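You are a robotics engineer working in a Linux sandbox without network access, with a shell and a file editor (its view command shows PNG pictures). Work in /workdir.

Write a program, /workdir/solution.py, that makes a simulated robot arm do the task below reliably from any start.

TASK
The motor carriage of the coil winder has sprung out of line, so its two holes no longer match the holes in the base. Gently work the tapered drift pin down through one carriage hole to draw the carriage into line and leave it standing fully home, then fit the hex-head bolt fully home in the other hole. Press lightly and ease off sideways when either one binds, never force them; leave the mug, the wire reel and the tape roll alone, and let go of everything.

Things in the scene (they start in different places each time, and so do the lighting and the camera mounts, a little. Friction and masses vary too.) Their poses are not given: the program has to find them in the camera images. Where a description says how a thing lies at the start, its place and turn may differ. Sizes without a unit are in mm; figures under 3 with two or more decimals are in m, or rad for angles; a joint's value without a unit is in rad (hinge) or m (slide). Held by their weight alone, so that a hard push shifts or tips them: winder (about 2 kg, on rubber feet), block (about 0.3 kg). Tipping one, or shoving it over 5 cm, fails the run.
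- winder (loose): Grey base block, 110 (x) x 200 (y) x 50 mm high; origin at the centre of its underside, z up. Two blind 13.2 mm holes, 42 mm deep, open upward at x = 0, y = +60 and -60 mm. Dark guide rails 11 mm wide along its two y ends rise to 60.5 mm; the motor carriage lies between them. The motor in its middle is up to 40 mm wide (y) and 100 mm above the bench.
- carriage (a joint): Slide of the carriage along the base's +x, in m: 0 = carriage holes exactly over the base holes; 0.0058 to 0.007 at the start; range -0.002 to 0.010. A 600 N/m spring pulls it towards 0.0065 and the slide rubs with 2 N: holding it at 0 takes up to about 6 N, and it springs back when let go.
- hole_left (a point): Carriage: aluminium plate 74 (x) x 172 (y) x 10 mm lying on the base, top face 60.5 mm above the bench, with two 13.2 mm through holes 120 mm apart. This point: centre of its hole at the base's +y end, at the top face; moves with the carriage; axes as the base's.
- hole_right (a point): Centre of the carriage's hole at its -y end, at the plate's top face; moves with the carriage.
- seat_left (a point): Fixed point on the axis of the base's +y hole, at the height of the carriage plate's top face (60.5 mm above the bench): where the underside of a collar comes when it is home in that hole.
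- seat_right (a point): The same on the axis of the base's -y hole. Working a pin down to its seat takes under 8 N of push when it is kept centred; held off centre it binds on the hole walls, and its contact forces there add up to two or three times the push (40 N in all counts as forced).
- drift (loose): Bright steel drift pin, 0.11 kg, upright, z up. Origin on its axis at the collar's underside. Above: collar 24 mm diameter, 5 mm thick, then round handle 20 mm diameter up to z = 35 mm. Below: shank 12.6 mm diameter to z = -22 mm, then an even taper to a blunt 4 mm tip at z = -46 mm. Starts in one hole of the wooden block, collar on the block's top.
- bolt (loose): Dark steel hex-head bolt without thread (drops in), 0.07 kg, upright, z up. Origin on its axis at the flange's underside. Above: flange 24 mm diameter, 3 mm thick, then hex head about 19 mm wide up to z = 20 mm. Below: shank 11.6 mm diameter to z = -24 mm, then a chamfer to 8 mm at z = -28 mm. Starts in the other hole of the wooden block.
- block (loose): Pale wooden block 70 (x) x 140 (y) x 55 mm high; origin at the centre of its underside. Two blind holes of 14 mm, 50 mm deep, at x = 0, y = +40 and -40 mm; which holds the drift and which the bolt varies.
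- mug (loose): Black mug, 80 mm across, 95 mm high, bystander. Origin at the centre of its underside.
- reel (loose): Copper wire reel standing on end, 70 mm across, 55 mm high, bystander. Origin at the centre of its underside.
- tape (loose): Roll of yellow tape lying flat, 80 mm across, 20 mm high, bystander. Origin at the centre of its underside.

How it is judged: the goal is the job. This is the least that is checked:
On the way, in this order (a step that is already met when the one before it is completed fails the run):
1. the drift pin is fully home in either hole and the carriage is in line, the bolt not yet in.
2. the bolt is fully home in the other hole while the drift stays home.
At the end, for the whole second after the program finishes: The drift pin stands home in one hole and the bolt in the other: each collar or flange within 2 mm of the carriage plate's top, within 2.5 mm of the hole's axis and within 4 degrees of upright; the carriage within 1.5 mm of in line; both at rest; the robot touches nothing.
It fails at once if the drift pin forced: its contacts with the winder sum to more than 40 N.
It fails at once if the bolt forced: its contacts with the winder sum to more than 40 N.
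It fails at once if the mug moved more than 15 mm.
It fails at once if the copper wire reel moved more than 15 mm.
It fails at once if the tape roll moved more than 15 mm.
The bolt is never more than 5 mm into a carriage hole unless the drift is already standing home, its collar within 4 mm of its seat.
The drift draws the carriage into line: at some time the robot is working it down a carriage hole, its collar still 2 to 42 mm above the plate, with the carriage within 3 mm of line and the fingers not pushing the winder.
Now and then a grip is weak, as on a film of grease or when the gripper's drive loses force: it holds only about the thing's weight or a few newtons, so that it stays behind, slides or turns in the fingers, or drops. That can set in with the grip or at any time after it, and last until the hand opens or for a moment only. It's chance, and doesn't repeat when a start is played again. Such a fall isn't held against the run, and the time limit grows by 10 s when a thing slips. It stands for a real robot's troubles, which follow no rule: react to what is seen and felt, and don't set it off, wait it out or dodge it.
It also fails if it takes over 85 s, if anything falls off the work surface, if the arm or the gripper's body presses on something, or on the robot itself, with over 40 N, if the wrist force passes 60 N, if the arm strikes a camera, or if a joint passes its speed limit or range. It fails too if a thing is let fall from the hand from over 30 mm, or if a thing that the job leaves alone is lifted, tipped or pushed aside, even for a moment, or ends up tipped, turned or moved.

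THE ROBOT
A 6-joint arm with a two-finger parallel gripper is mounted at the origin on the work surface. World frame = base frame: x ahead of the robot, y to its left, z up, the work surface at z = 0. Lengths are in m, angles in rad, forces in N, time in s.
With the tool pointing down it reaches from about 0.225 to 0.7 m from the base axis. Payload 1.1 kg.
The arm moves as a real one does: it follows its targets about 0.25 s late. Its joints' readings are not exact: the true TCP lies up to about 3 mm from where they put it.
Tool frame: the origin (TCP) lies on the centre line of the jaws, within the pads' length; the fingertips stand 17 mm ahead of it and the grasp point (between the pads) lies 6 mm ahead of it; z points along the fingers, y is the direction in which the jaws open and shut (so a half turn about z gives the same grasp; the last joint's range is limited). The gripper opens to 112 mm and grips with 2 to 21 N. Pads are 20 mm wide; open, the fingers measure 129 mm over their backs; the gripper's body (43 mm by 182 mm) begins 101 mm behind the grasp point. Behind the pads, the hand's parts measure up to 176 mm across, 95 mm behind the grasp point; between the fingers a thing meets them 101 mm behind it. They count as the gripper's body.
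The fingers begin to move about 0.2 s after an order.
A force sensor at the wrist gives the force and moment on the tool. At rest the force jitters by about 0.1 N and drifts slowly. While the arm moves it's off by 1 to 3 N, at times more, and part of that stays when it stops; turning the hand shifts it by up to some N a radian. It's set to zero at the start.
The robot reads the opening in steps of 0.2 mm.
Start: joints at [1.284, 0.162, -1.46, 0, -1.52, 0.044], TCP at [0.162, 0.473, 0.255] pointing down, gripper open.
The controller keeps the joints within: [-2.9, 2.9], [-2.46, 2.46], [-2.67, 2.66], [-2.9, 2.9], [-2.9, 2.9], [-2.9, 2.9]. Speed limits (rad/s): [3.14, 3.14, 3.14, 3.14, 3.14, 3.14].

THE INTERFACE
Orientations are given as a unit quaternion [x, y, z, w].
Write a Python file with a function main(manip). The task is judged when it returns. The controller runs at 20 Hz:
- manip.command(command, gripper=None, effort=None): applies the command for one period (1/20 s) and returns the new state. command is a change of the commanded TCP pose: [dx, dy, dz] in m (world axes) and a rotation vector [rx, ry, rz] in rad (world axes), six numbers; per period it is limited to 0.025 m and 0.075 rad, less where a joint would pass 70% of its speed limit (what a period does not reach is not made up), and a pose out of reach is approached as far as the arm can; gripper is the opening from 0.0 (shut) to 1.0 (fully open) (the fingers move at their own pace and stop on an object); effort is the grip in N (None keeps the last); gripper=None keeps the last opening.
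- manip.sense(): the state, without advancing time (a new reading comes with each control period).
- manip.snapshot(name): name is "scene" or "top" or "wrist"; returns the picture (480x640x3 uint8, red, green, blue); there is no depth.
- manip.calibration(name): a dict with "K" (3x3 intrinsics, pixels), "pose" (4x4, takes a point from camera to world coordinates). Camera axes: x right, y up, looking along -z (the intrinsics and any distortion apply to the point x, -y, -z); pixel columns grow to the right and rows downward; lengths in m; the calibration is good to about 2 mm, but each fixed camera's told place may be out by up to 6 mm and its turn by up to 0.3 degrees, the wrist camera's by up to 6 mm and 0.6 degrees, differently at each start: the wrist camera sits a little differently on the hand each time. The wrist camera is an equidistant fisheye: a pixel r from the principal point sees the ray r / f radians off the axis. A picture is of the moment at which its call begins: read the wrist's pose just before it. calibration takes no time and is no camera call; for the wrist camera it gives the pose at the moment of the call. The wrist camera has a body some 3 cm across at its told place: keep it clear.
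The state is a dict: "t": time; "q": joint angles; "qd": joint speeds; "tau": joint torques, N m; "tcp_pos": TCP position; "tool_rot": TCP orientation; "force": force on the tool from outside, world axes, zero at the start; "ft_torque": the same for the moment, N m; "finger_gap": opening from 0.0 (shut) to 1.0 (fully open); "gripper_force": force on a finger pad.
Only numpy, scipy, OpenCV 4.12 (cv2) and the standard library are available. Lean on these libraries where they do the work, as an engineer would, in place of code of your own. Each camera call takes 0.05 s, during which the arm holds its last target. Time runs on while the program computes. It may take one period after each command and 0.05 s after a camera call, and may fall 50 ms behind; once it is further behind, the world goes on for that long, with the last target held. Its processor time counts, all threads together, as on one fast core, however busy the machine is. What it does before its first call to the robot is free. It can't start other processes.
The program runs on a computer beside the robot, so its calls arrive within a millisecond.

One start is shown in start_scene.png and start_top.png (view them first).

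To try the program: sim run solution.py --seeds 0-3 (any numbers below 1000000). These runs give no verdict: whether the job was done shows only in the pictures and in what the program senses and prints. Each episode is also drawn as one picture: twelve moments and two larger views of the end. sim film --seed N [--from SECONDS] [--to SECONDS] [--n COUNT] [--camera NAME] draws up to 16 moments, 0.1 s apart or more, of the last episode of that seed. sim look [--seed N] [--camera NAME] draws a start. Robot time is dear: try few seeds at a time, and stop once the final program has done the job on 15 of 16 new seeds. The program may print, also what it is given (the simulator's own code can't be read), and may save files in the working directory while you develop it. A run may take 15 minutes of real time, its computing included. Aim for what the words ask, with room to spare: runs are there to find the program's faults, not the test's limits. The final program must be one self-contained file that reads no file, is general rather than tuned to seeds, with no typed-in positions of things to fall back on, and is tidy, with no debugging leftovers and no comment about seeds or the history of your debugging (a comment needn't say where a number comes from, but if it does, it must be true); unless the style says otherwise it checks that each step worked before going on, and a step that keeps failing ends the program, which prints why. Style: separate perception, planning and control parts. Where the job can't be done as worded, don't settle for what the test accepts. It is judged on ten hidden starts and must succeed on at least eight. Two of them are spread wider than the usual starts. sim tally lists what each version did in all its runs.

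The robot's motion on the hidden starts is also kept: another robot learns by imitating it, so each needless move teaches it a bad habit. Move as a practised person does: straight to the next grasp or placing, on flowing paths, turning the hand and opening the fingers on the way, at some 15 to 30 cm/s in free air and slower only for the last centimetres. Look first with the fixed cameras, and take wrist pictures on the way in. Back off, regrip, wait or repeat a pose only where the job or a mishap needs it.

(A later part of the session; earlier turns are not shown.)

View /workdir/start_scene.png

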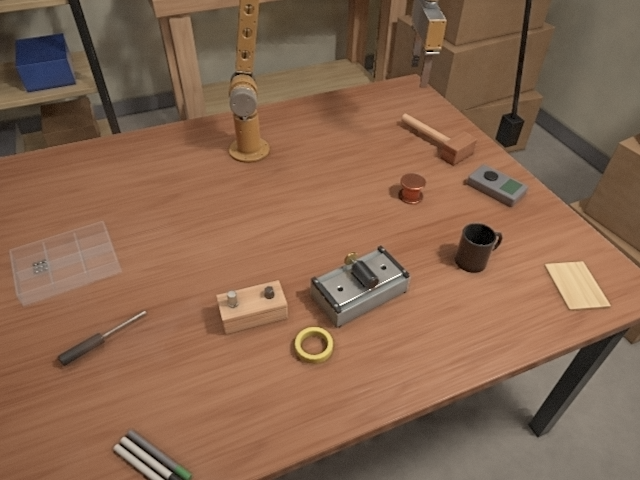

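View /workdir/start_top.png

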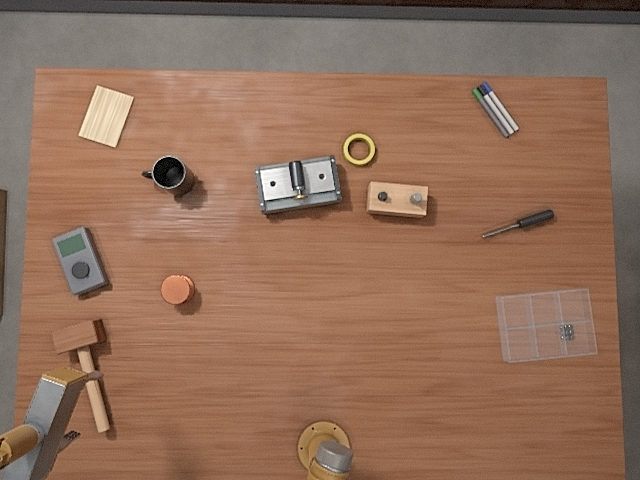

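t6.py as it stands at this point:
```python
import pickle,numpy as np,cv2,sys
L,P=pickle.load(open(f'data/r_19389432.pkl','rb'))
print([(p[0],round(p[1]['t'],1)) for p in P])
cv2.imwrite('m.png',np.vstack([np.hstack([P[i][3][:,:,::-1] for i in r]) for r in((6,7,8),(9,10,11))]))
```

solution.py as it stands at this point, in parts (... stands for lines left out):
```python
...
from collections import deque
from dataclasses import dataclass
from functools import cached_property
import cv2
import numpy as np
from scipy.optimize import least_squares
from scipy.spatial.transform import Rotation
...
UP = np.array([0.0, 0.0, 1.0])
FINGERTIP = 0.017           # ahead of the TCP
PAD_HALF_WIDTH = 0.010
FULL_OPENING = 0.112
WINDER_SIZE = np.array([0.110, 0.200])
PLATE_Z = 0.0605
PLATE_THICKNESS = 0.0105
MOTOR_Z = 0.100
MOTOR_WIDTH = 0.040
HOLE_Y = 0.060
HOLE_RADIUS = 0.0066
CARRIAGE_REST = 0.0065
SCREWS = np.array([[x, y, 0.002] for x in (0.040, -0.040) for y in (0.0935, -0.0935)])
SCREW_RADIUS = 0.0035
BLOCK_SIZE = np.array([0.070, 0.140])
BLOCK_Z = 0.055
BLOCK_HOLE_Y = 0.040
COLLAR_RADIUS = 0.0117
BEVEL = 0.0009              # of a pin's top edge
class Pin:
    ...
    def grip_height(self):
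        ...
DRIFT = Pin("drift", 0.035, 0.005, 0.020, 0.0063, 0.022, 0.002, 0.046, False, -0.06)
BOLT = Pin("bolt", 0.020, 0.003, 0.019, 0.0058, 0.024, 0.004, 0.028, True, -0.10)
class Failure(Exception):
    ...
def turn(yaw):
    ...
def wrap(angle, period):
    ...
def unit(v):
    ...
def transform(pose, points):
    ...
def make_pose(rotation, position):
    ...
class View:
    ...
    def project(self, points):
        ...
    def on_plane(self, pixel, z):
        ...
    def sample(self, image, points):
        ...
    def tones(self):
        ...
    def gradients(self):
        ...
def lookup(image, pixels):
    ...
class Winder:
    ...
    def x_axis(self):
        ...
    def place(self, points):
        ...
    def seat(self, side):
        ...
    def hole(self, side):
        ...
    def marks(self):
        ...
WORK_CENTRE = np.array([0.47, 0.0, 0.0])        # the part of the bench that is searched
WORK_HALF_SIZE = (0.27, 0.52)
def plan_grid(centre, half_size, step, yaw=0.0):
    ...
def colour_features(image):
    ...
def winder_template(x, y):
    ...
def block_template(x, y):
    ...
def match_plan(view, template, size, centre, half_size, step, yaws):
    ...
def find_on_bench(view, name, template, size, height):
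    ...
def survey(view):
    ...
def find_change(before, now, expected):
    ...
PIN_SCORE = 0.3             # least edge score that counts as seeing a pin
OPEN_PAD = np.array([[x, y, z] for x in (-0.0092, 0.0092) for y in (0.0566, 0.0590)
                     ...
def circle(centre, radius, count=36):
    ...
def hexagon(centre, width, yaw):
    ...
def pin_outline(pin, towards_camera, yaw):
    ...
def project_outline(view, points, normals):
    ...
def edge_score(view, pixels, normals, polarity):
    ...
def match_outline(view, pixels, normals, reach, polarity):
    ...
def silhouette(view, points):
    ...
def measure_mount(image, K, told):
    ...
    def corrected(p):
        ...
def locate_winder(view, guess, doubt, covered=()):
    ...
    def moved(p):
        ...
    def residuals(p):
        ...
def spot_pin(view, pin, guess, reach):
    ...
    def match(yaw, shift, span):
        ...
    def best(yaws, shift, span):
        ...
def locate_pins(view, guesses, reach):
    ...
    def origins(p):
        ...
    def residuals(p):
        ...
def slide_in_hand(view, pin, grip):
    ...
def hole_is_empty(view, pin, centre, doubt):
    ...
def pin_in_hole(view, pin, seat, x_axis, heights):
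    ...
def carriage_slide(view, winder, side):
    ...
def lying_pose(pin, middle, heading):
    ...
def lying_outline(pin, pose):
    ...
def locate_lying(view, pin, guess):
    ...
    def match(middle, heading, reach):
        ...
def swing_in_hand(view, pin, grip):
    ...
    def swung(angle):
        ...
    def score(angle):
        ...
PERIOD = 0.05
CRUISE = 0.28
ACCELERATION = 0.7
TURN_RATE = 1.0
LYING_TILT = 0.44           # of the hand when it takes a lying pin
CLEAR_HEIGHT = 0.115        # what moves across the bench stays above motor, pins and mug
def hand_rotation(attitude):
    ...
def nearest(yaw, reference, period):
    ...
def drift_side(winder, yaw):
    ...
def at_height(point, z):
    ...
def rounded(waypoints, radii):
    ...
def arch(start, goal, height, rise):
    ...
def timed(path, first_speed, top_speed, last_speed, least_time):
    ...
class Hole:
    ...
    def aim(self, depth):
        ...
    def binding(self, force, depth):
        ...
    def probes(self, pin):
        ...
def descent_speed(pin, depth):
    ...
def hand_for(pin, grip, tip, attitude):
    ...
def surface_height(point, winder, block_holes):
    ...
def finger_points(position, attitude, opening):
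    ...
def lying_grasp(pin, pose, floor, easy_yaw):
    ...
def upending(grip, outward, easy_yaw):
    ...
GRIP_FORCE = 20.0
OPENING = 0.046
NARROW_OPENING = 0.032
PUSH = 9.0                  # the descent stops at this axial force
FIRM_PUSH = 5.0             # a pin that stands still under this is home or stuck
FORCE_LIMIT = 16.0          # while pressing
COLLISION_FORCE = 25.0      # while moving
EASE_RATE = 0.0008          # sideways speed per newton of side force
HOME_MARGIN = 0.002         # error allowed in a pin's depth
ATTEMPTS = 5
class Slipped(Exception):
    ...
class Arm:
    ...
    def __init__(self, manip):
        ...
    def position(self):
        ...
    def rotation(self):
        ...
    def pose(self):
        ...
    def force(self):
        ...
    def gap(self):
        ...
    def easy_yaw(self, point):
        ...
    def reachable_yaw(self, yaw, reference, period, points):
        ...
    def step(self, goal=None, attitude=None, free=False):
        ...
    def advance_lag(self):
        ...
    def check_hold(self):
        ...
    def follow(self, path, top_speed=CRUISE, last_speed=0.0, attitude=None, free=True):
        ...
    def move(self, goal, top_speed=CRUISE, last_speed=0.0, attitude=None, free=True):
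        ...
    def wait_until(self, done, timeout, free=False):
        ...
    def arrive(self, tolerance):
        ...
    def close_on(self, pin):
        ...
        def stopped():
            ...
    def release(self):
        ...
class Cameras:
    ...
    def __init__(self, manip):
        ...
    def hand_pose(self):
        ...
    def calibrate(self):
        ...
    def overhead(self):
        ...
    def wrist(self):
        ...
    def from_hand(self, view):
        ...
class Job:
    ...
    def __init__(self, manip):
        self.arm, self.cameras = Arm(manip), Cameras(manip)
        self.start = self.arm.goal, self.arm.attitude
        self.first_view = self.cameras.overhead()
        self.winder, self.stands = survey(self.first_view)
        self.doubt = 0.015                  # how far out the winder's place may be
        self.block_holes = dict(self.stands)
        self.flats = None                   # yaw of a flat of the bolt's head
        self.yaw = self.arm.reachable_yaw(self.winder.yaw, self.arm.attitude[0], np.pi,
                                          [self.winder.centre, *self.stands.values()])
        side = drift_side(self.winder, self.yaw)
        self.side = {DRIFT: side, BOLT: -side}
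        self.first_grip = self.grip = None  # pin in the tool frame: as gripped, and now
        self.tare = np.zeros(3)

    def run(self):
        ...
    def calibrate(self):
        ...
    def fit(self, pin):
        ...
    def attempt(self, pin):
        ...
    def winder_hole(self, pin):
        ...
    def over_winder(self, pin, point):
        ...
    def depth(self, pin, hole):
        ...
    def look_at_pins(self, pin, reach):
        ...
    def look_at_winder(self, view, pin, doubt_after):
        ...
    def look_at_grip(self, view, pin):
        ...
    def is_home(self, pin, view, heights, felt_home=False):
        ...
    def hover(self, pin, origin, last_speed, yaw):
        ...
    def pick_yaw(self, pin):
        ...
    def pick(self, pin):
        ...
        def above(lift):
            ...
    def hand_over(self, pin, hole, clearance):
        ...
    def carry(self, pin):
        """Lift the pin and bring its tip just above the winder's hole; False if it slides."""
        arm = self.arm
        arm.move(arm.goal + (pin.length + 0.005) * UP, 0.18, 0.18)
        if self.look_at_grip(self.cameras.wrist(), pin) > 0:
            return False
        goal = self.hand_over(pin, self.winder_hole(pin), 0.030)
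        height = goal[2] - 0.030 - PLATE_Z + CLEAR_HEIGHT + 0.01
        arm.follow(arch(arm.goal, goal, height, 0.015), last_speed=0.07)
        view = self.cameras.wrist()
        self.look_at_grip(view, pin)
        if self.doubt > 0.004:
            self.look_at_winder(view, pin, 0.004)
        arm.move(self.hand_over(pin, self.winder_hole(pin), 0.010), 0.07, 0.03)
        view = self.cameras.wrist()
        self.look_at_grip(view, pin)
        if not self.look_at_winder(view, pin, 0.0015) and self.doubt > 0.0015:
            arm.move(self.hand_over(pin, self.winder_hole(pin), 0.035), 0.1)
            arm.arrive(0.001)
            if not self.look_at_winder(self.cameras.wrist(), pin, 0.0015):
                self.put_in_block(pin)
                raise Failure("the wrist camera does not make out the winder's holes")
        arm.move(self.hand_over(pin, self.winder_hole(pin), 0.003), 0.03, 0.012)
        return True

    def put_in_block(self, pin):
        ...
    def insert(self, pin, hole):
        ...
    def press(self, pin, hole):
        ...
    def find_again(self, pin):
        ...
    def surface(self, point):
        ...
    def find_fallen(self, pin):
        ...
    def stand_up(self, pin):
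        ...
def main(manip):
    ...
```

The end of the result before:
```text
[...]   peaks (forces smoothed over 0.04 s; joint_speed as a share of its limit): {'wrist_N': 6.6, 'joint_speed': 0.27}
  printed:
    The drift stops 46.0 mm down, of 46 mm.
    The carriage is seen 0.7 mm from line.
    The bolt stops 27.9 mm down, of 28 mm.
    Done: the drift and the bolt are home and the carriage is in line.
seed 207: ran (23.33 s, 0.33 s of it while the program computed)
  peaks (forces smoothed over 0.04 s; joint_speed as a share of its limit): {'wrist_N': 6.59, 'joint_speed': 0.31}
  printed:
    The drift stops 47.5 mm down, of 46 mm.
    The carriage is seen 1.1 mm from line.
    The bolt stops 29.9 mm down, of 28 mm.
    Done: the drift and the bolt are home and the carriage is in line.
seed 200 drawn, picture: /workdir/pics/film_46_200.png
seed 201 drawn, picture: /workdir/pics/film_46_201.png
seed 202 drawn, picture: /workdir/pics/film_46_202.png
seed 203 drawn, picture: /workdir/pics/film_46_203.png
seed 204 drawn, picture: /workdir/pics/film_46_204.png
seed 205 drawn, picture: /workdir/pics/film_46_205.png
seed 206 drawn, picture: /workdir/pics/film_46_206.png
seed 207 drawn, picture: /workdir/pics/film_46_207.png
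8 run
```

```bash
cd /workdir; sim run solution.py --seeds 208-215 | grep -v drawn; python3 -c "
import cv2,numpy as np,glob
F=[glob.glob(f'pics/film_*_{s}.png')[0] for s in range(200,216)]
I=[cv2.resize(cv2.imread(f)[675+150:675+390,200:480],None,fx=1.7,fy=1.7,interpolation=cv2.INTER_CUBIC) for f in F]
cv2.imwrite('m.png',np.vstack([np.hstack(I[i:i+4]) for i in range(0,16,4)]))
I=[cv2.imread(f)[675+60:675+330,700:1120] for f in F]
cv2.imwrite('m2.png',np.vstack([np.hstack(I[i:i+4]) for i in range(0,16,4)]))"
```

View /workdir/m.png

View /workdir/m2.png

```text
seed 208: ran (23.33 s, 0.33 s of it while the program computed)
  peaks (forces smoothed over 0.04 s; joint_speed as a share of its limit): {'wrist_N': 6.76, 'joint_speed': 0.28}
  printed:
    The drift stops 46.9 mm down, of 46 mm.
    The carriage is seen 1.1 mm from line.
    The bolt stops 29.2 mm down, of 28 mm.
    Done: the drift and the bolt are home and the carriage is in line.
seed 209: ran (23.83 s, 0.33 s of it while the program computed)
  peaks (forces smoothed over 0.04 s; joint_speed as a share of its limit): {'wrist_N': 6.5, 'joint_speed': 0.23}
  printed:
    The drift stops 48.8 mm down, of 46 mm.
    The carriage is seen 1.2 mm from line.
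    The bolt stops 29.5 mm down, of 28 mm.
    Done: the drift and the bolt are home and the carriage is in line.
seed 210: ran (23.73 s, 0.33 s of it while the program computed)
  peaks (forces smoothed over 0.04 s; joint_speed as a share of its limit): {'wrist_N': 6.69, 'joint_speed': 0.35}
  printed:
    The drift stops 47.0 mm down, of 46 mm.
    The carriage is seen 1.0 mm from line.
    The bolt stops 29.2 mm down, of 28 mm.
    Done: the drift and the bolt are home and the carriage is in line.
seed 211: ran (22.43 s, 0.33 s of it while the program computed)
  peaks (forces smoothed over 0.04 s; joint_speed as a share of its limit): {'wrist_N': 6.35, 'joint_speed': 0.28}
  printed:
    The drift stops 45.8 mm down, of 46 mm.
    The carriage is seen 1.0 mm from line.
    The bolt stops 28.0 mm down, of 28 mm.
    Done: the drift and the bolt are home and the carriage is in line.
seed 212: ran (22.57 s, 0.33 s of it while the program computed)
  peaks (forces smoothed over 0.04 s; joint_speed as a share of its limit): {'wrist_N': 7.6, 'joint_speed': 0.38}
  printed:
    The drift stops 46.1 mm down, of 46 mm.
    The carriage is seen 1.0 mm from line.
    The bolt stops 29.5 mm down, of 28 mm.
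    Done: the drift and the bolt are home and the carriage is in line.
seed 213: ran (22.88 s, 0.33 s of it while the program computed)
  peaks (forces smoothed over 0.04 s; joint_speed as a share of its limit): {'wrist_N': 6.83, 'joint_speed': 0.28}
  printed:
    The drift stops 47.2 mm down, of 46 mm.
    The carriage is seen 1.3 mm from line.
    The bolt stops 28.5 mm down, of 28 mm.
    Done: the drift and the bolt are home and the carriage is in line.
seed 214: ran (22.62 s, 0.33 s of it while the program computed)
  peaks (forces smoothed over 0.04 s; joint_speed as a share of its limit): {'wrist_N': 7.1, 'joint_speed': 0.33}
  printed:
    The drift stops 46.6 mm down, of 46 mm.
    The carriage is seen 0.6 mm from line.
    The bolt stops 28.9 mm down, of 28 mm.
    Done: the drift and the bolt are home and the carriage is in line.
seed 215: ran (23.31 s, 0.36 s of it while the program computed)
  peaks (forces smoothed over 0.04 s; joint_speed as a share of its limit): {'wrist_N': 6.99, 'joint_speed': 0.33}
  printed:
    The drift stops 47.2 mm down, of 46 mm.
    The carriage is seen 1.2 mm from line.
    The bolt stops 30.1 mm down, of 28 mm.
    Done: the drift and the bolt are home and the carriage is in line.
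8 run
```

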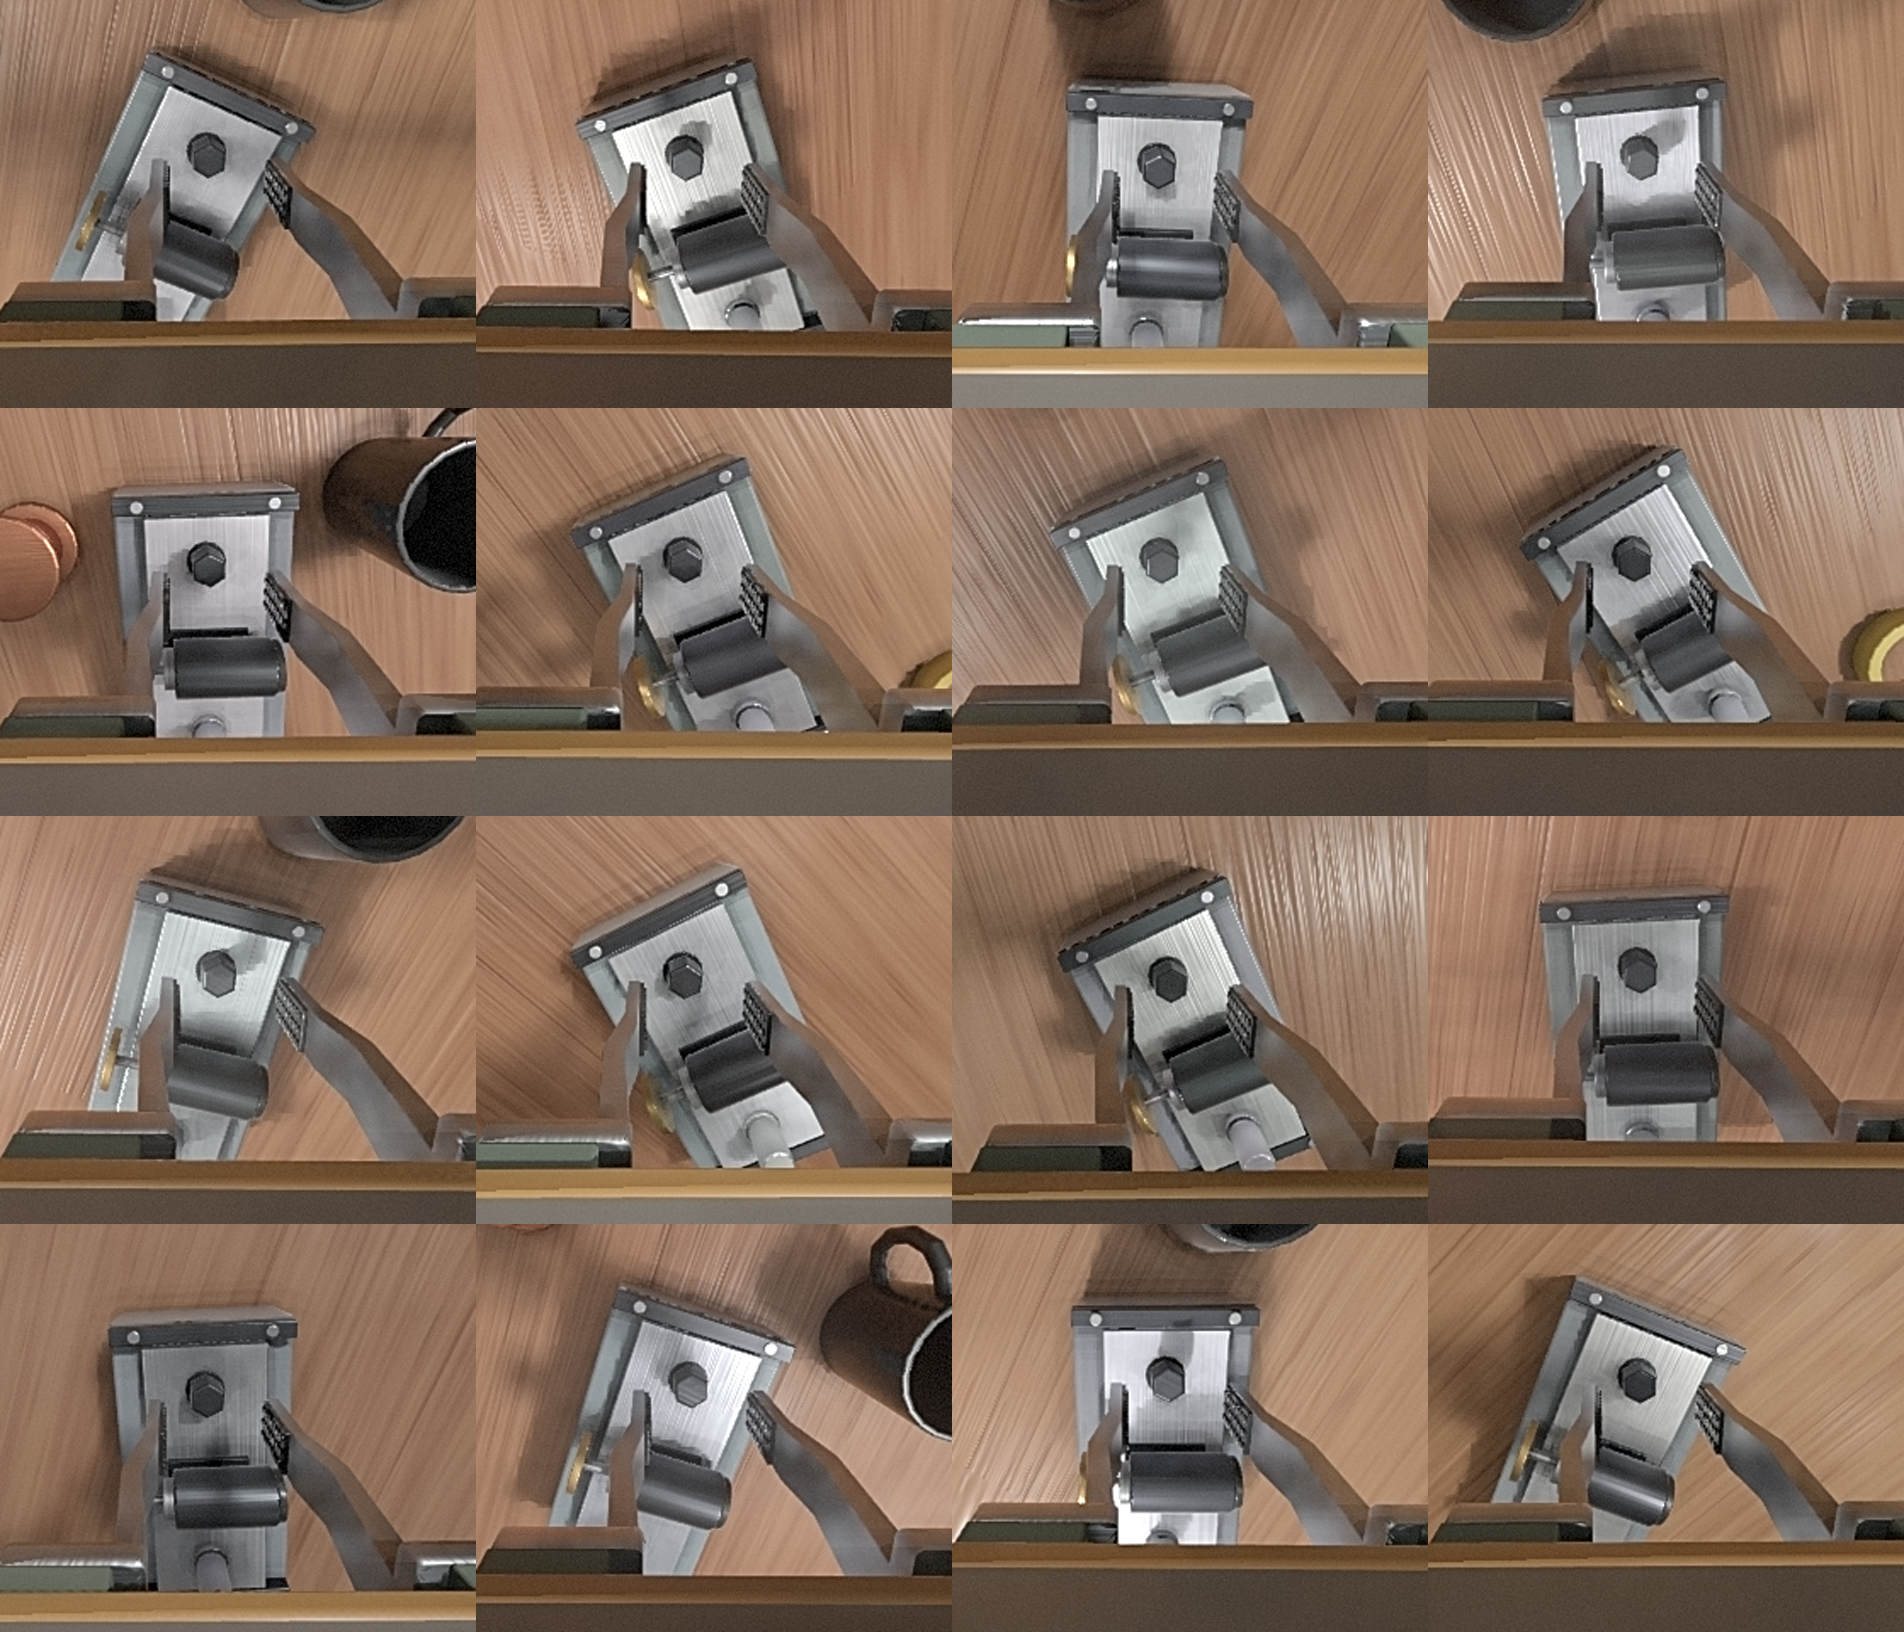

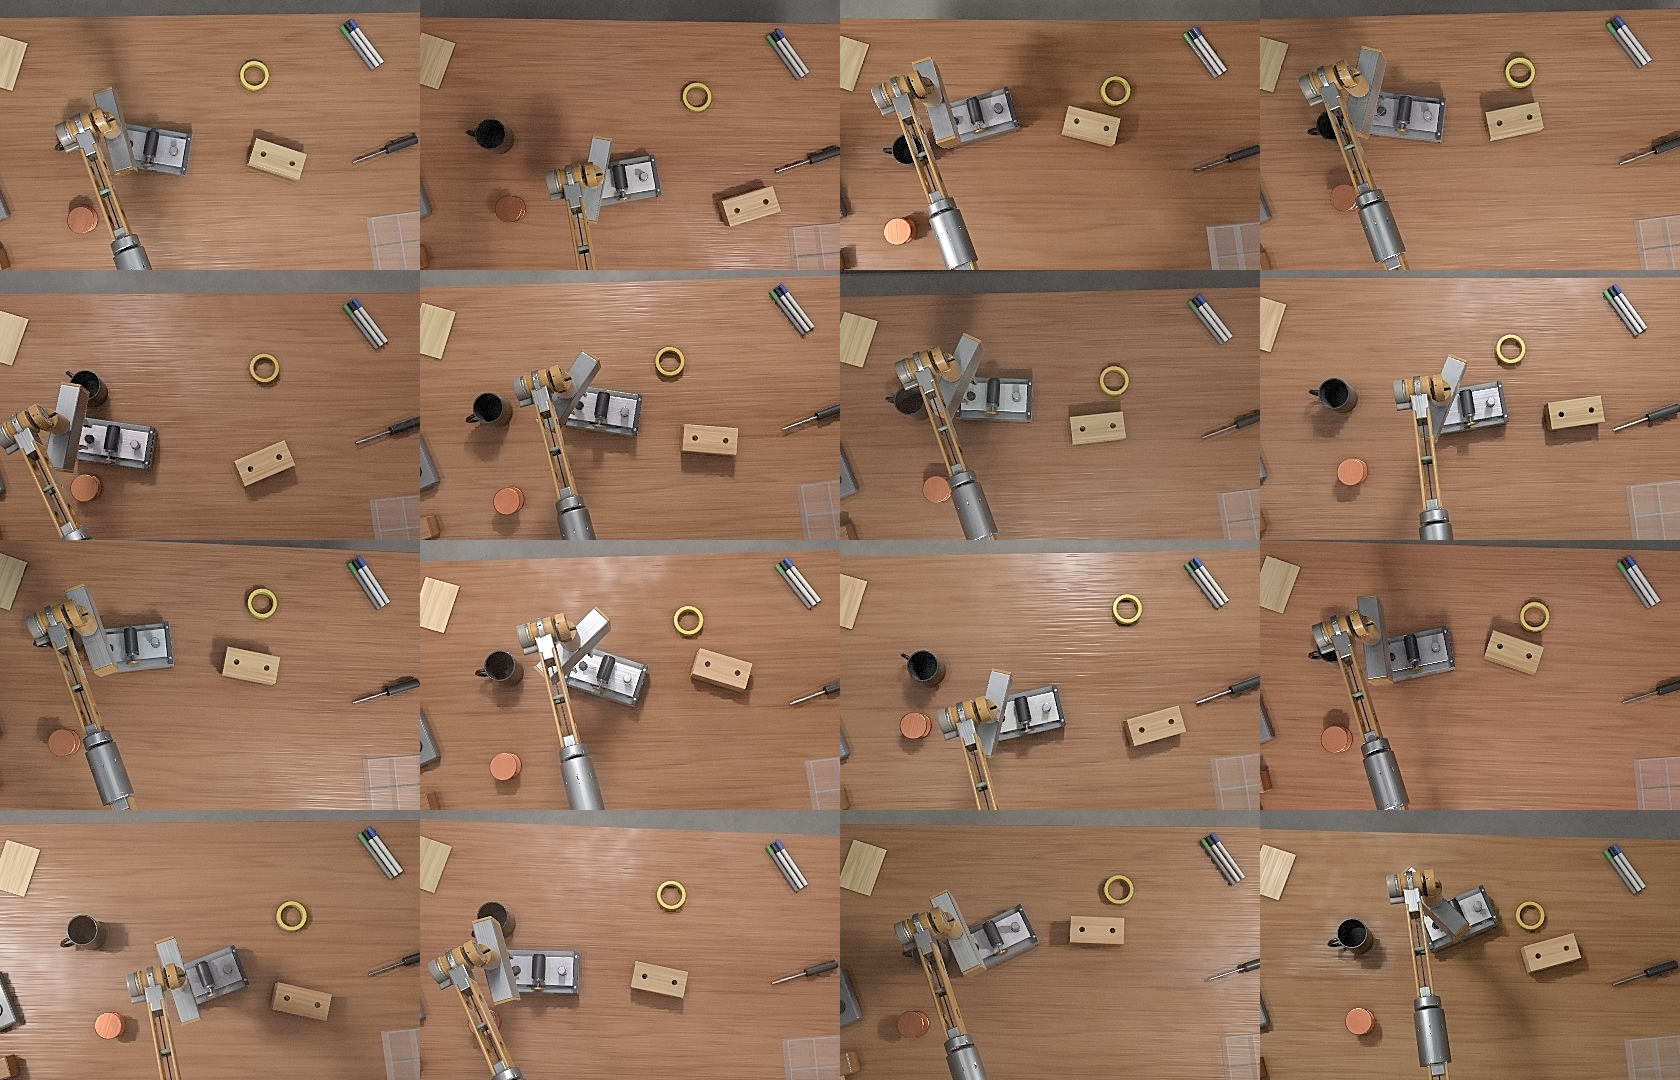

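```bash
cd /workdir; sed 's/        if self.look_at_grip(self.cameras.wrist(), pin) > 0:/        if not hasattr(self,"x") and not setattr(self,"x",1):/' solution.py > i1.py
sed 's/self.winder.yaw, self.arm.attitude\[0\], np.pi,/self.winder.yaw, -2.8, np.pi,/' solution.py > i2.py
sim run i1.py --seeds 300 | grep -v drawn; sim run i2.py --seeds 215 | grep -v drawn; sim tally solution.py; grep -nE "DBG|seed|open\(" solution.py; wc -l solution.py
```

```text
seed 300: ran (31.24 s, 0.29 s of it while the program computed)
  peaks (forces smoothed over 0.04 s; joint_speed as a share of its limit): {'wrist_N': 6.8, 'joint_speed': 0.3}
  printed:
    The drift has shifted in the fingers: setting it back for a new grip.
    The drift stops 46.0 mm down, of 46 mm.
    The bolt stops 27.9 mm down, of 28 mm.
    Done: the drift and the bolt are home and the carriage is in line.
1 run
seed 215: ran (24.07 s, 0.32 s of it while the program computed)
  peaks (forces smoothed over 0.04 s; joint_speed as a share of its limit): {'wrist_N': 5.99, 'joint_speed': 0.26}
  printed:
    The drift stops 45.4 mm down, of 46 mm.
    The carriage is seen 0.5 mm from line.
    The bolt stops 34.6 mm down, of 28 mm.
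    Done: the drift and the bolt are home and the carriage is in line.
1 run
versions 1-8: 28 runs
version 9, i1.py: 2 runs, on seeds 20-21; peak wrist force 8 N, highest fall 99 mm, largest shift of a thing to be left alone 5 mm
version 10, i2.py: 1 runs, on seeds 24; peak wrist force 6 N, highest fall 0 mm, largest shift of a thing to be left alone 7 mm
version 11, i3.py: 1 runs, on seeds 25; peak wrist force 6 N, highest fall 0 mm, largest shift of a thing to be left alone 6 mm
version 12, i4.py: 1 runs, on seeds 26; peak wrist force 6 N, highest fall 0 mm, largest shift of a thing to be left alone 6 mm
version 13, i2.py: 1 runs, on seeds 28; peak wrist force 6 N, highest fall 25 mm, largest shift of a thing to be left alone 4 mm
version 14, i3.py: 1 runs, on seeds 29; peak wrist force 5 N, highest fall 0 mm, largest shift of a thing to be left alone 3 mm
version 15, i1.py: 1 runs, on seeds 27; peak wrist force 10 N, highest fall 3 mm, largest shift of a thing to be left alone 3 mm
version 16, i4.py: 1 runs, on seeds 30; peak wrist force 12 N, highest fall 0 mm, largest shift of a thing to be left alone 5 mm
version 17, i5.py: 1 runs, on seeds 31; peak wrist force 8 N, highest fall 0 mm, largest shift of a thing to be left alone 5 mm
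version 18, solution.py as it stands: 16 runs, on seeds 200-215; peak wrist force 8 N, highest fall 0 mm, largest shift of a thing to be left alone 5 mm
version 19, i1.py: 1 runs, on seeds 300; peak wrist force 7 N, highest fall 0 mm, largest shift of a thing to be left alone 4 mm
version 20, i2.py: 1 runs, on seeds 215; peak wrist force 6 N, highest fall 0 mm, largest shift of a thing to be left alone 3 mm
1208 solution.py
```

```bash
cd /workdir; sim tally; sim tally p0.py | tail -30; sim tally p1.py; sim film --seed 215 --from 14 --to 24 --n 16 --camera wrist
```

```text
versions 1-8: 28 runs
version 9, i1.py: 2 runs, on seeds 20-21; peak wrist force 8 N, highest fall 99 mm, largest shift of a thing to be left alone 5 mm
version 10, i2.py: 1 runs, on seeds 24; peak wrist force 6 N, highest fall 0 mm, largest shift of a thing to be left alone 7 mm
version 11, i3.py: 1 runs, on seeds 25; peak wrist force 6 N, highest fall 0 mm, largest shift of a thing to be left alone 6 mm
version 12, i4.py: 1 runs, on seeds 26; peak wrist force 6 N, highest fall 0 mm, largest shift of a thing to be left alone 6 mm
version 13, i2.py: 1 runs, on seeds 28; peak wrist force 6 N, highest fall 25 mm, largest shift of a thing to be left alone 4 mm
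version 14, i3.py: 1 runs, on seeds 29; peak wrist force 5 N, highest fall 0 mm, largest shift of a thing to be left alone 3 mm
version 15, i1.py: 1 runs, on seeds 27; peak wrist force 10 N, highest fall 3 mm, largest shift of a thing to be left alone 3 mm
version 16, i4.py: 1 runs, on seeds 30; peak wrist force 12 N, highest fall 0 mm, largest shift of a thing to be left alone 5 mm
version 17, i5.py: 1 runs, on seeds 31; peak wrist force 8 N, highest fall 0 mm, largest shift of a thing to be left alone 5 mm
version 18, solution.py as it stands: 16 runs, on seeds 200-215; peak wrist force 8 N, highest fall 0 mm, largest shift of a thing to be left alone 5 mm
version 19, i1.py: 1 runs, on seeds 300; peak wrist force 7 N, highest fall 0 mm, largest shift of a thing to be left alone 4 mm
version 20, i2.py: 1 runs, on seeds 215; peak wrist force 6 N, highest fall 0 mm, largest shift of a thing to be left alone 3 mm
versions 1-8: 28 runs
version 9, i1.py: 2 runs, on seeds 20-21; peak wrist force 8 N, highest fall 99 mm, largest shift of a thing to be left alone 5 mm
version 10, i2.py: 1 runs, on seeds 24; peak wrist force 6 N, highest fall 0 mm, largest shift of a thing to be left alone 7 mm
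version 11, i3.py: 1 runs, on seeds 25; peak wrist force 6 N, highest fall 0 mm, largest shift of a thing to be left alone 6 mm
version 12, i4.py: 1 runs, on seeds 26; peak wrist force 6 N, highest fall 0 mm, largest shift of a thing to be left alone 6 mm
version 13, i2.py: 1 runs, on seeds 28; peak wrist force 6 N, highest fall 25 mm, largest shift of a thing to be left alone 4 mm
version 14, i3.py: 1 runs, on seeds 29; peak wrist force 5 N, highest fall 0 mm, largest shift of a thing to be left alone 3 mm
version 15, i1.py: 1 runs, on seeds 27; peak wrist force 10 N, highest fall 3 mm, largest shift of a thing to be left alone 3 mm
version 16, i4.py: 1 runs, on seeds 30; peak wrist force 12 N, highest fall 0 mm, largest shift of a thing to be left alone 5 mm
version 17, i5.py: 1 runs, on seeds 31; peak wrist force 8 N, highest fall 0 mm, largest shift of a thing to be left alone 5 mm
version 18, solution.py: 16 runs, on seeds 200-215; peak wrist force 8 N, highest fall 0 mm, largest shift of a thing to be left alone 5 mm
version 19, i1.py: 1 runs, on seeds 300; peak wrist force 7 N, highest fall 0 mm, largest shift of a thing to be left alone 4 mm
version 20, i2.py: 1 runs, on seeds 215; peak wrist force 6 N, highest fall 0 mm, largest shift of a thing to be left alone 3 mm
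versions 1-8: 28 runs
version 9, i1.py: 2 runs, on seeds 20-21; peak wrist force 8 N, highest fall 99 mm, largest shift of a thing to be left alone 5 mm
version 10, i2.py: 1 runs, on seeds 24; peak wrist force 6 N, highest fall 0 mm, largest shift of a thing to be left alone 7 mm
version 11, i3.py: 1 runs, on seeds 25; peak wrist force 6 N, highest fall 0 mm, largest shift of a thing to be left alone 6 mm
version 12, i4.py: 1 runs, on seeds 26; peak wrist force 6 N, highest fall 0 mm, largest shift of a thing to be left alone 6 mm
version 13, i2.py: 1 runs, on seeds 28; peak wrist force 6 N, highest fall 25 mm, largest shift of a thing to be left alone 4 mm
version 14, i3.py: 1 runs, on seeds 29; peak wrist force 5 N, highest fall 0 mm, largest shift of a thing to be left alone 3 mm
version 15, i1.py: 1 runs, on seeds 27; peak wrist force 10 N, highest fall 3 mm, largest shift of a thing to be left alone 3 mm
version 16, i4.py: 1 runs, on seeds 30; peak wrist force 12 N, highest fall 0 mm, largest shift of a thing to be left alone 5 mm
version 17, i5.py: 1 runs, on seeds 31; peak wrist force 8 N, highest fall 0 mm, largest shift of a thing to be left alone 5 mm
version 18, solution.py: 16 runs, on seeds 200-215; peak wrist force 8 N, highest fall 0 mm, largest shift of a thing to be left alone 5 mm
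version 19, i1.py: 1 runs, on seeds 300; peak wrist force 7 N, highest fall 0 mm, largest shift of a thing to be left alone 4 mm
version 20, i2.py: 1 runs, on seeds 215; peak wrist force 6 N, highest fall 0 mm, largest shift of a thing to be left alone 3 mm
picture: /workdir/pics/part_2_215.png
```

View /workdir/pics/part_2_215.png

```bash
cd /workdir; cat > t6.py <<'E'
import pickle,numpy as np,cv2,sys
np.set_printoptions(precision=1,suppress=True,linewidth=170)
L,P=pickle.load(open('data/r_19469601.pkl','rb')); T=[p[3] for p in P if p[0]=='top']
d=np.clip(128+2*(T[1].astype(int)-T[0]),0,255).astype(np.uint8)
cv2.imwrite('m.png',cv2.resize(d[100:380,100:560,::-1],None,fx=3,fy=3,interpolation=cv2.INTER_CUBIC))
for f,rs in (('19738648',((8.0,9.7),(17.9,19.4))),('19770400',((3.7,5.4),))):
    L,P=pickle.load(open(f'data/r_{f}.pkl','rb')); C=P[0][1]['tcp_pos'].copy()
    for c,g,s in L:
        C+=c[:3]
        if any(a<s['t']<b for a,b in rs): print('%.2f'%s['t'],C*1e3,s['tcp_pos']*1e3,s['force'],round(s['finger_gap']*112,1))
    print()
E
python3 t6.py
```

View /workdir/m.png

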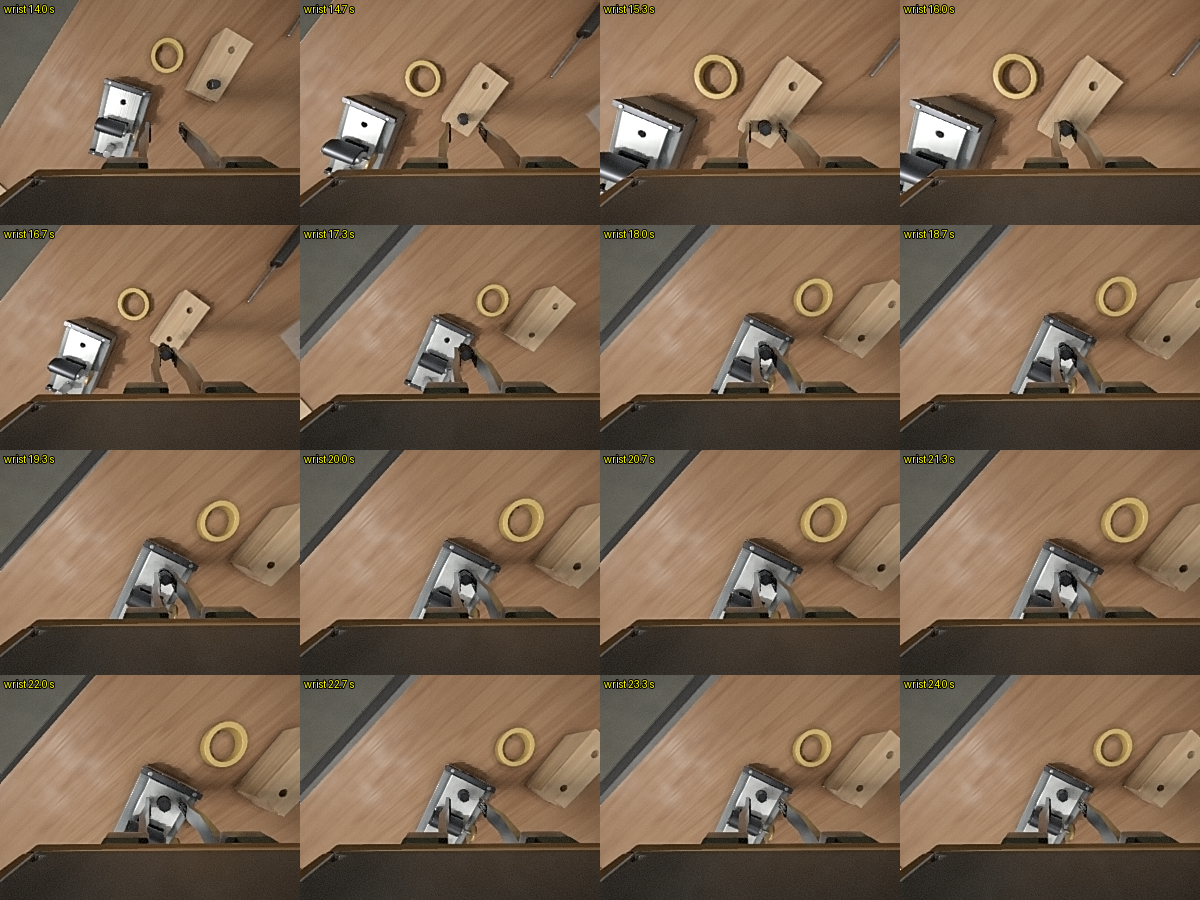

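```text
8.01 [ 574.2 -282.3   77.4] [ 574.8 -282.7   85.5] [0.3 0.1 0.5] 46.1
8.06 [ 574.2 -282.4   77.4] [ 574.8 -282.7   83.2] [ 0.1 -0.1  0.9] 46.1
8.11 [ 574.2 -282.4   77.4] [ 574.8 -282.7   81.6] [ 0.2 -0.   0.1] 46.1
8.16 [ 574.2 -282.5   77.4] [ 574.9 -282.7   80.5] [-0.1  0.1  0.2] 46.1
8.21 [ 574.2 -282.5   77.5] [ 574.9 -282.8   79.7] [-0.2 -0.1 -0.1] 46.1
8.26 [ 574.2 -282.5   77.5] [ 575.  -282.8   79.1] [-0.5 -0.1  0.5] 46.1
8.31 [ 574.2 -282.5   77.5] [ 575.  -282.8   78.7] [-0.6 -0.2  0. ] 46.1
8.36 [ 574.2 -282.5   77.5] [ 575.  -282.9   78.4] [-0.2 -0.2  0.2] 46.1
8.41 [ 574.2 -282.5   77.5] [ 575.  -283.1   78.2] [-0.4 -0.2 -0.1] 43.2
8.46 [ 574.2 -282.5   77.5] [ 574.9 -283.2   78.1] [-0.3  0.2  0.2] 37.7
8.51 [ 574.2 -282.5   77.5] [ 574.9 -283.3   78. ] [-0.4  0.2  0.1] 31.4
8.56 [ 574.2 -282.5   77.5] [ 574.8 -283.4   77.9] [-0.5 -0.1 -0. ] 24.9
8.61 [ 574.2 -282.5   77.5] [ 574.7 -283.5   77.9] [-0.6  0.5 -0.3] 19.7
8.66 [ 574.2 -282.5   77.5] [ 574.8 -283.6   77.9] [-0.3  0.1  0.3] 19.7
8.76 [ 574.2 -282.5   78.7] [ 574.8 -283.6   77.9] [ 0.1 -0.2  0.5] 19.7
8.81 [ 574.2 -282.5   81.2] [ 574.8 -283.6   77.9] [ 0.1 -0.1  0.3] 19.7
8.86 [ 574.2 -282.5   85.9] [ 574.8 -283.6   77.9] [ 0.2 -0.1  0.4] 19.7
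8.91 [ 574.2 -282.5   92.4] [ 574.8 -283.6   77.9] [ 0.1 -0.   0.3] 19.7
8.96 [ 574.2 -282.5  100.7] [ 574.7 -283.6   77.9] [ 1.  -0.6 -1.4] 19.7
9.01 [ 574.2 -282.5  110. ] [ 573.4 -283.    78.5] [ 0.6  0.2 -2.5] 19.7
9.06 [ 574.2 -282.5  119.2] [ 572.4 -282.7   81.8] [-0.6  0.2 -3. ] 19.7
9.11 [ 574.3 -282.5  128.5] [ 572.5 -282.8   87.8] [-0.3  1.  -2.1] 19.7
9.21 [ 574.3 -282.5  138.6] [ 573.6 -283.2  103.5] [ 0.3 -0.1 -0.9] 19.7
9.26 [ 574.4 -282.2  150.4] [ 574.5 -283.6  111.1] [ 0.6 -0.6 -1.2] 19.7
9.31 [ 574.4 -279.6  163.2] [ 574.7 -283.7  118.7] [-0.2  0.4 -2.3] 19.7
9.36 [ 574.5 -274.2  173.9] [ 574.6 -283.6  126.9] [ 0.   0.  -1.2] 19.7
9.41 [ 574.7 -266.3  182.3] [ 574.6 -283.5  135.9] [-0.3 -0.1 -0.5] 19.7
9.46 [ 575.  -255.5  188.4] [ 574.6 -282.   145.5] [-0.7 -0.7 -0.3] 19.7
9.51 [ 575.3 -242.2  192.2] [ 574.8 -278.9  154.9] [-0.1 -1.1 -0.3] 19.7
9.56 [ 575.6 -228.4  193.7] [ 575.1 -273.9  163.7] [ 0.6 -0.9 -1. ] 19.7
9.61 [ 576.  -214.5  193.9] [ 575.4 -266.7  171.4] [-0.2 -1.2 -1.1] 19.7
9.66 [ 576.3 -200.6  194. ] [ 576.1 -257.6  178.4] [-0.6 -1.2  0.1] 19.7
17.91 [ 559.8 -202.3   75.6] [ 560.2 -202.8   78.7] [ 0.  -0.2  0.2] 46.1
17.96 [ 559.8 -202.3   75.6] [ 560.2 -203.    77.9] [-0.  -0.1 -0.3] 46.1
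18.01 [ 559.9 -202.4   75.6] [ 560.3 -203.1   77.3] [-0.1  0.4 -0. ] 46.1
18.06 [ 559.9 -202.4   75.6] [ 560.3 -203.2   76.9] [-0.5  0.2  0.3] 46.1
18.11 [ 559.9 -202.4   75.6] [ 560.3 -203.3   76.6] [-0.4  0.4 -0. ] 46.1
18.16 [ 559.9 -202.4   75.6] [ 560.4 -203.3   76.4] [-0.2  0.4  0. ] 46.1
18.21 [ 559.9 -202.4   75.6] [ 560.4 -203.4   76.3] [-0.4  0.5 -0.2] 43.2
18.26 [ 559.9 -202.4   75.6] [ 560.4 -203.4   76.1] [-0.   0.2  0. ] 37.7
18.31 [ 559.9 -202.4   75.6] [ 560.4 -203.4   76. ] [-0.   0.2 -0.3] 31.4
18.36 [ 559.9 -202.4   75.6] [ 560.4 -203.4   76. ] [-0.4  0.2 -0.1] 24.9
18.41 [ 559.9 -202.4   75.6] [ 560.5 -203.5   76.1] [-0.3  0.2 -0.2] 18.7
18.46 [ 559.9 -202.4   75.6] [ 560.6 -203.5   76. ] [-0.   0.1  0.8] 18.5
18.56 [ 559.9 -202.4   76.9] [ 560.6 -203.5   76. ] [0.  0.4 0.5] 18.5
18.61 [ 559.9 -202.4   79.5] [ 560.6 -203.5   76. ] [-0.   0.2  0.7] 18.5
18.66 [ 559.9 -202.4   84.2] [ 560.6 -203.5   76. ] [0.1 0.2 0.7] 18.5
18.71 [ 559.9 -202.4   90.8] [ 560.5 -203.5   76.1] [ 1.  -0.2 -0. ] 18.5
18.76 [ 559.9 -202.4   99.3] [ 559.4 -203.1   76.1] [ 0.8 -0.4 -1.2] 18.5
18.81 [ 559.9 -202.4  108.7] [ 558.1 -202.7   77.4] [-0.1  0.4 -1.4] 18.5
18.91 [ 560.  -202.5  119. ] [ 558.  -202.7   87. ] [-0.4 -0.4 -0.4] 18.5
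18.96 [ 560.  -202.1  131.1] [ 558.7 -202.9   93. ] [ 0.4  0.3 -0.5] 18.5
19.01 [ 560.2 -199.5  144.3] [ 559.2 -203.1   99.9] [ 0.1 -0.3 -1.1] 18.5
19.06 [ 560.4 -194.   155.3] [ 559.5 -203.2  107.9] [ 0.1  0.4 -1.6] 18.5
19.11 [ 560.7 -185.9  163.8] [ 559.7 -203.   116.9] [-0.7 -0.  -1.5] 18.5
19.16 [ 561.2 -174.8  170.1] [ 560.1 -201.5  126.5] [-0.3 -0.9 -0.6] 18.5
19.21 [ 561.7 -161.3  174. ] [ 560.5 -198.3  135.9] [0.7 0.1 0.6] 18.5
19.26 [ 562.2 -147.3  175.4] [ 560.9 -193.2  144.7] [ 1.3 -0.8 -0.5] 18.5
19.31 [ 562.7 -133.2  175.6] [ 561.4 -186.   152.4] [-0.4 -1.4 -1.6] 18.5
19.36 [ 563.2 -119.1  175.6] [ 562.  -176.7  158.7] [-0.4  0.8 -0.5] 18.5

3.74 [451.9 -98.1  79.5] [452.4 -99.3  84. ] [-1.   0.6  0.2] 46.1
3.79 [452.  -98.1  79.5] [452.4 -99.3  82.8] [-0.5  0.5 -0.2] 46.1
3.84 [452.  -98.   79.5] [452.4 -99.4  81.9] [-0.6  0.1 -0.1] 46.1
3.89 [452.  -97.9  79.5] [452.5 -99.4  81.3] [-0.4  0.2  0.2] 46.1
3.94 [452.  -97.9  79.5] [452.5 -99.4  80.8] [-0.5  0.2 -0.1] 46.1
3.99 [452.  -97.9  79.5] [452.5 -99.4  80.5] [-0.4  0.2  0. ] 46.1
4.04 [452.  -97.9  79.5] [452.5 -99.4  80.3] [-0.3  0.5  0.1] 46.1
4.09 [452.  -97.9  79.5] [452.5 -99.4  80.1] [-0.4  0.2  0.2] 43.2
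4.14 [452.  -97.9  79.5] [452.5 -99.4  80. ] [-0.3 -0.2  0.2] 37.7
4.19 [452.  -97.9  79.5] [452.5 -99.3  79.9] [-0.2  0.1  0.4] 31.4
4.24 [452.  -97.9  79.5] [452.5 -99.3  79.9] [-0.4  0.2  0.3] 24.9
4.29 [452.  -97.9  79.5] [452.7 -99.2  79.8] [-0.3  0.2  0.4] 19.7
4.34 [452.  -97.9  79.5] [452.7 -99.2  79.8] [-0.1  0.1  0.6] 19.7
4.44 [452.  -97.9  80.8] [452.7 -99.2  79.8] [-0.1 -0.   0.4] 19.7
4.49 [452.  -97.9  83.3] [452.7 -99.2  79.8] [-0.1 -0.2  0.7] 19.7
4.54 [452.  -97.8  87.9] [452.6 -99.2  79.9] [0.5 0.  0.2] 19.7
4.59 [452.  -97.8  94.4] [452.  -99.   79.9] [0.9 0.1 0.1] 19.7
4.64 [452.  -97.8 102.7] [450.4 -98.6  80.1] [-0.1 -0.1 -1.8] 19.7
4.69 [452.1 -97.8 112. ] [448.9 -98.3  81.8] [-0.7  0.4 -1.7] 19.7
4.74 [452.2 -97.8 121.3] [448.9 -98.2  86.1] [-0.5  0.7 -1.6] 19.7
4.79 [452.3 -97.8 130.5] [449.4 -98.3  92.1] [-0.1  0.3 -1.7] 19.7
4.89 [452.4 -97.8 140.5] [450.2 -98.4 106.7] [-0.2 -0.8 -1. ] 19.7
4.94 [452.5 -97.5 152.1] [450.6 -98.4 113.5] [-0.4 -0.2 -0.9] 19.7
4.99 [452.8 -95.2 164.7] [451.3 -98.5 120.7] [-1.3  0.1 -0.5] 19.7
5.04 [453.4 -90.3 175.1] [452.  -98.4 128.6] [-1.2 -0.2 -0.3] 19.7
5.09 [454.2 -83.  183.2] [452.8 -97.7 137.5] [-0.2 -1.7 -1. ] 19.7
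5.14 [455.3 -73.  189.3] [453.2 -96.  146.7] [-1.2 -1.6  0.1] 19.7
5.19 [456.7 -60.6 193.1] [453.9 -92.9 155.9] [-0.9  0.2 -0.9] 19.7
5.24 [458.3 -47.1 194.6] [454.7 -88.1 164.4] [-0.6  0.  -0.3] 19.7
5.29 [459.8 -33.5 194.5] [455.7 -81.5 171.8] [-0.  -1.   0.3] 19.7
5.34 [461.3 -20.  192.9] [456.9 -73.1 177.8] [ 0.1 -0.1 -1.8] 19.7
5.39 [462.7  -8.  189.5] [458.2 -63.4 182.2] [ 0.8  0.4 -0.6] 19.7
```

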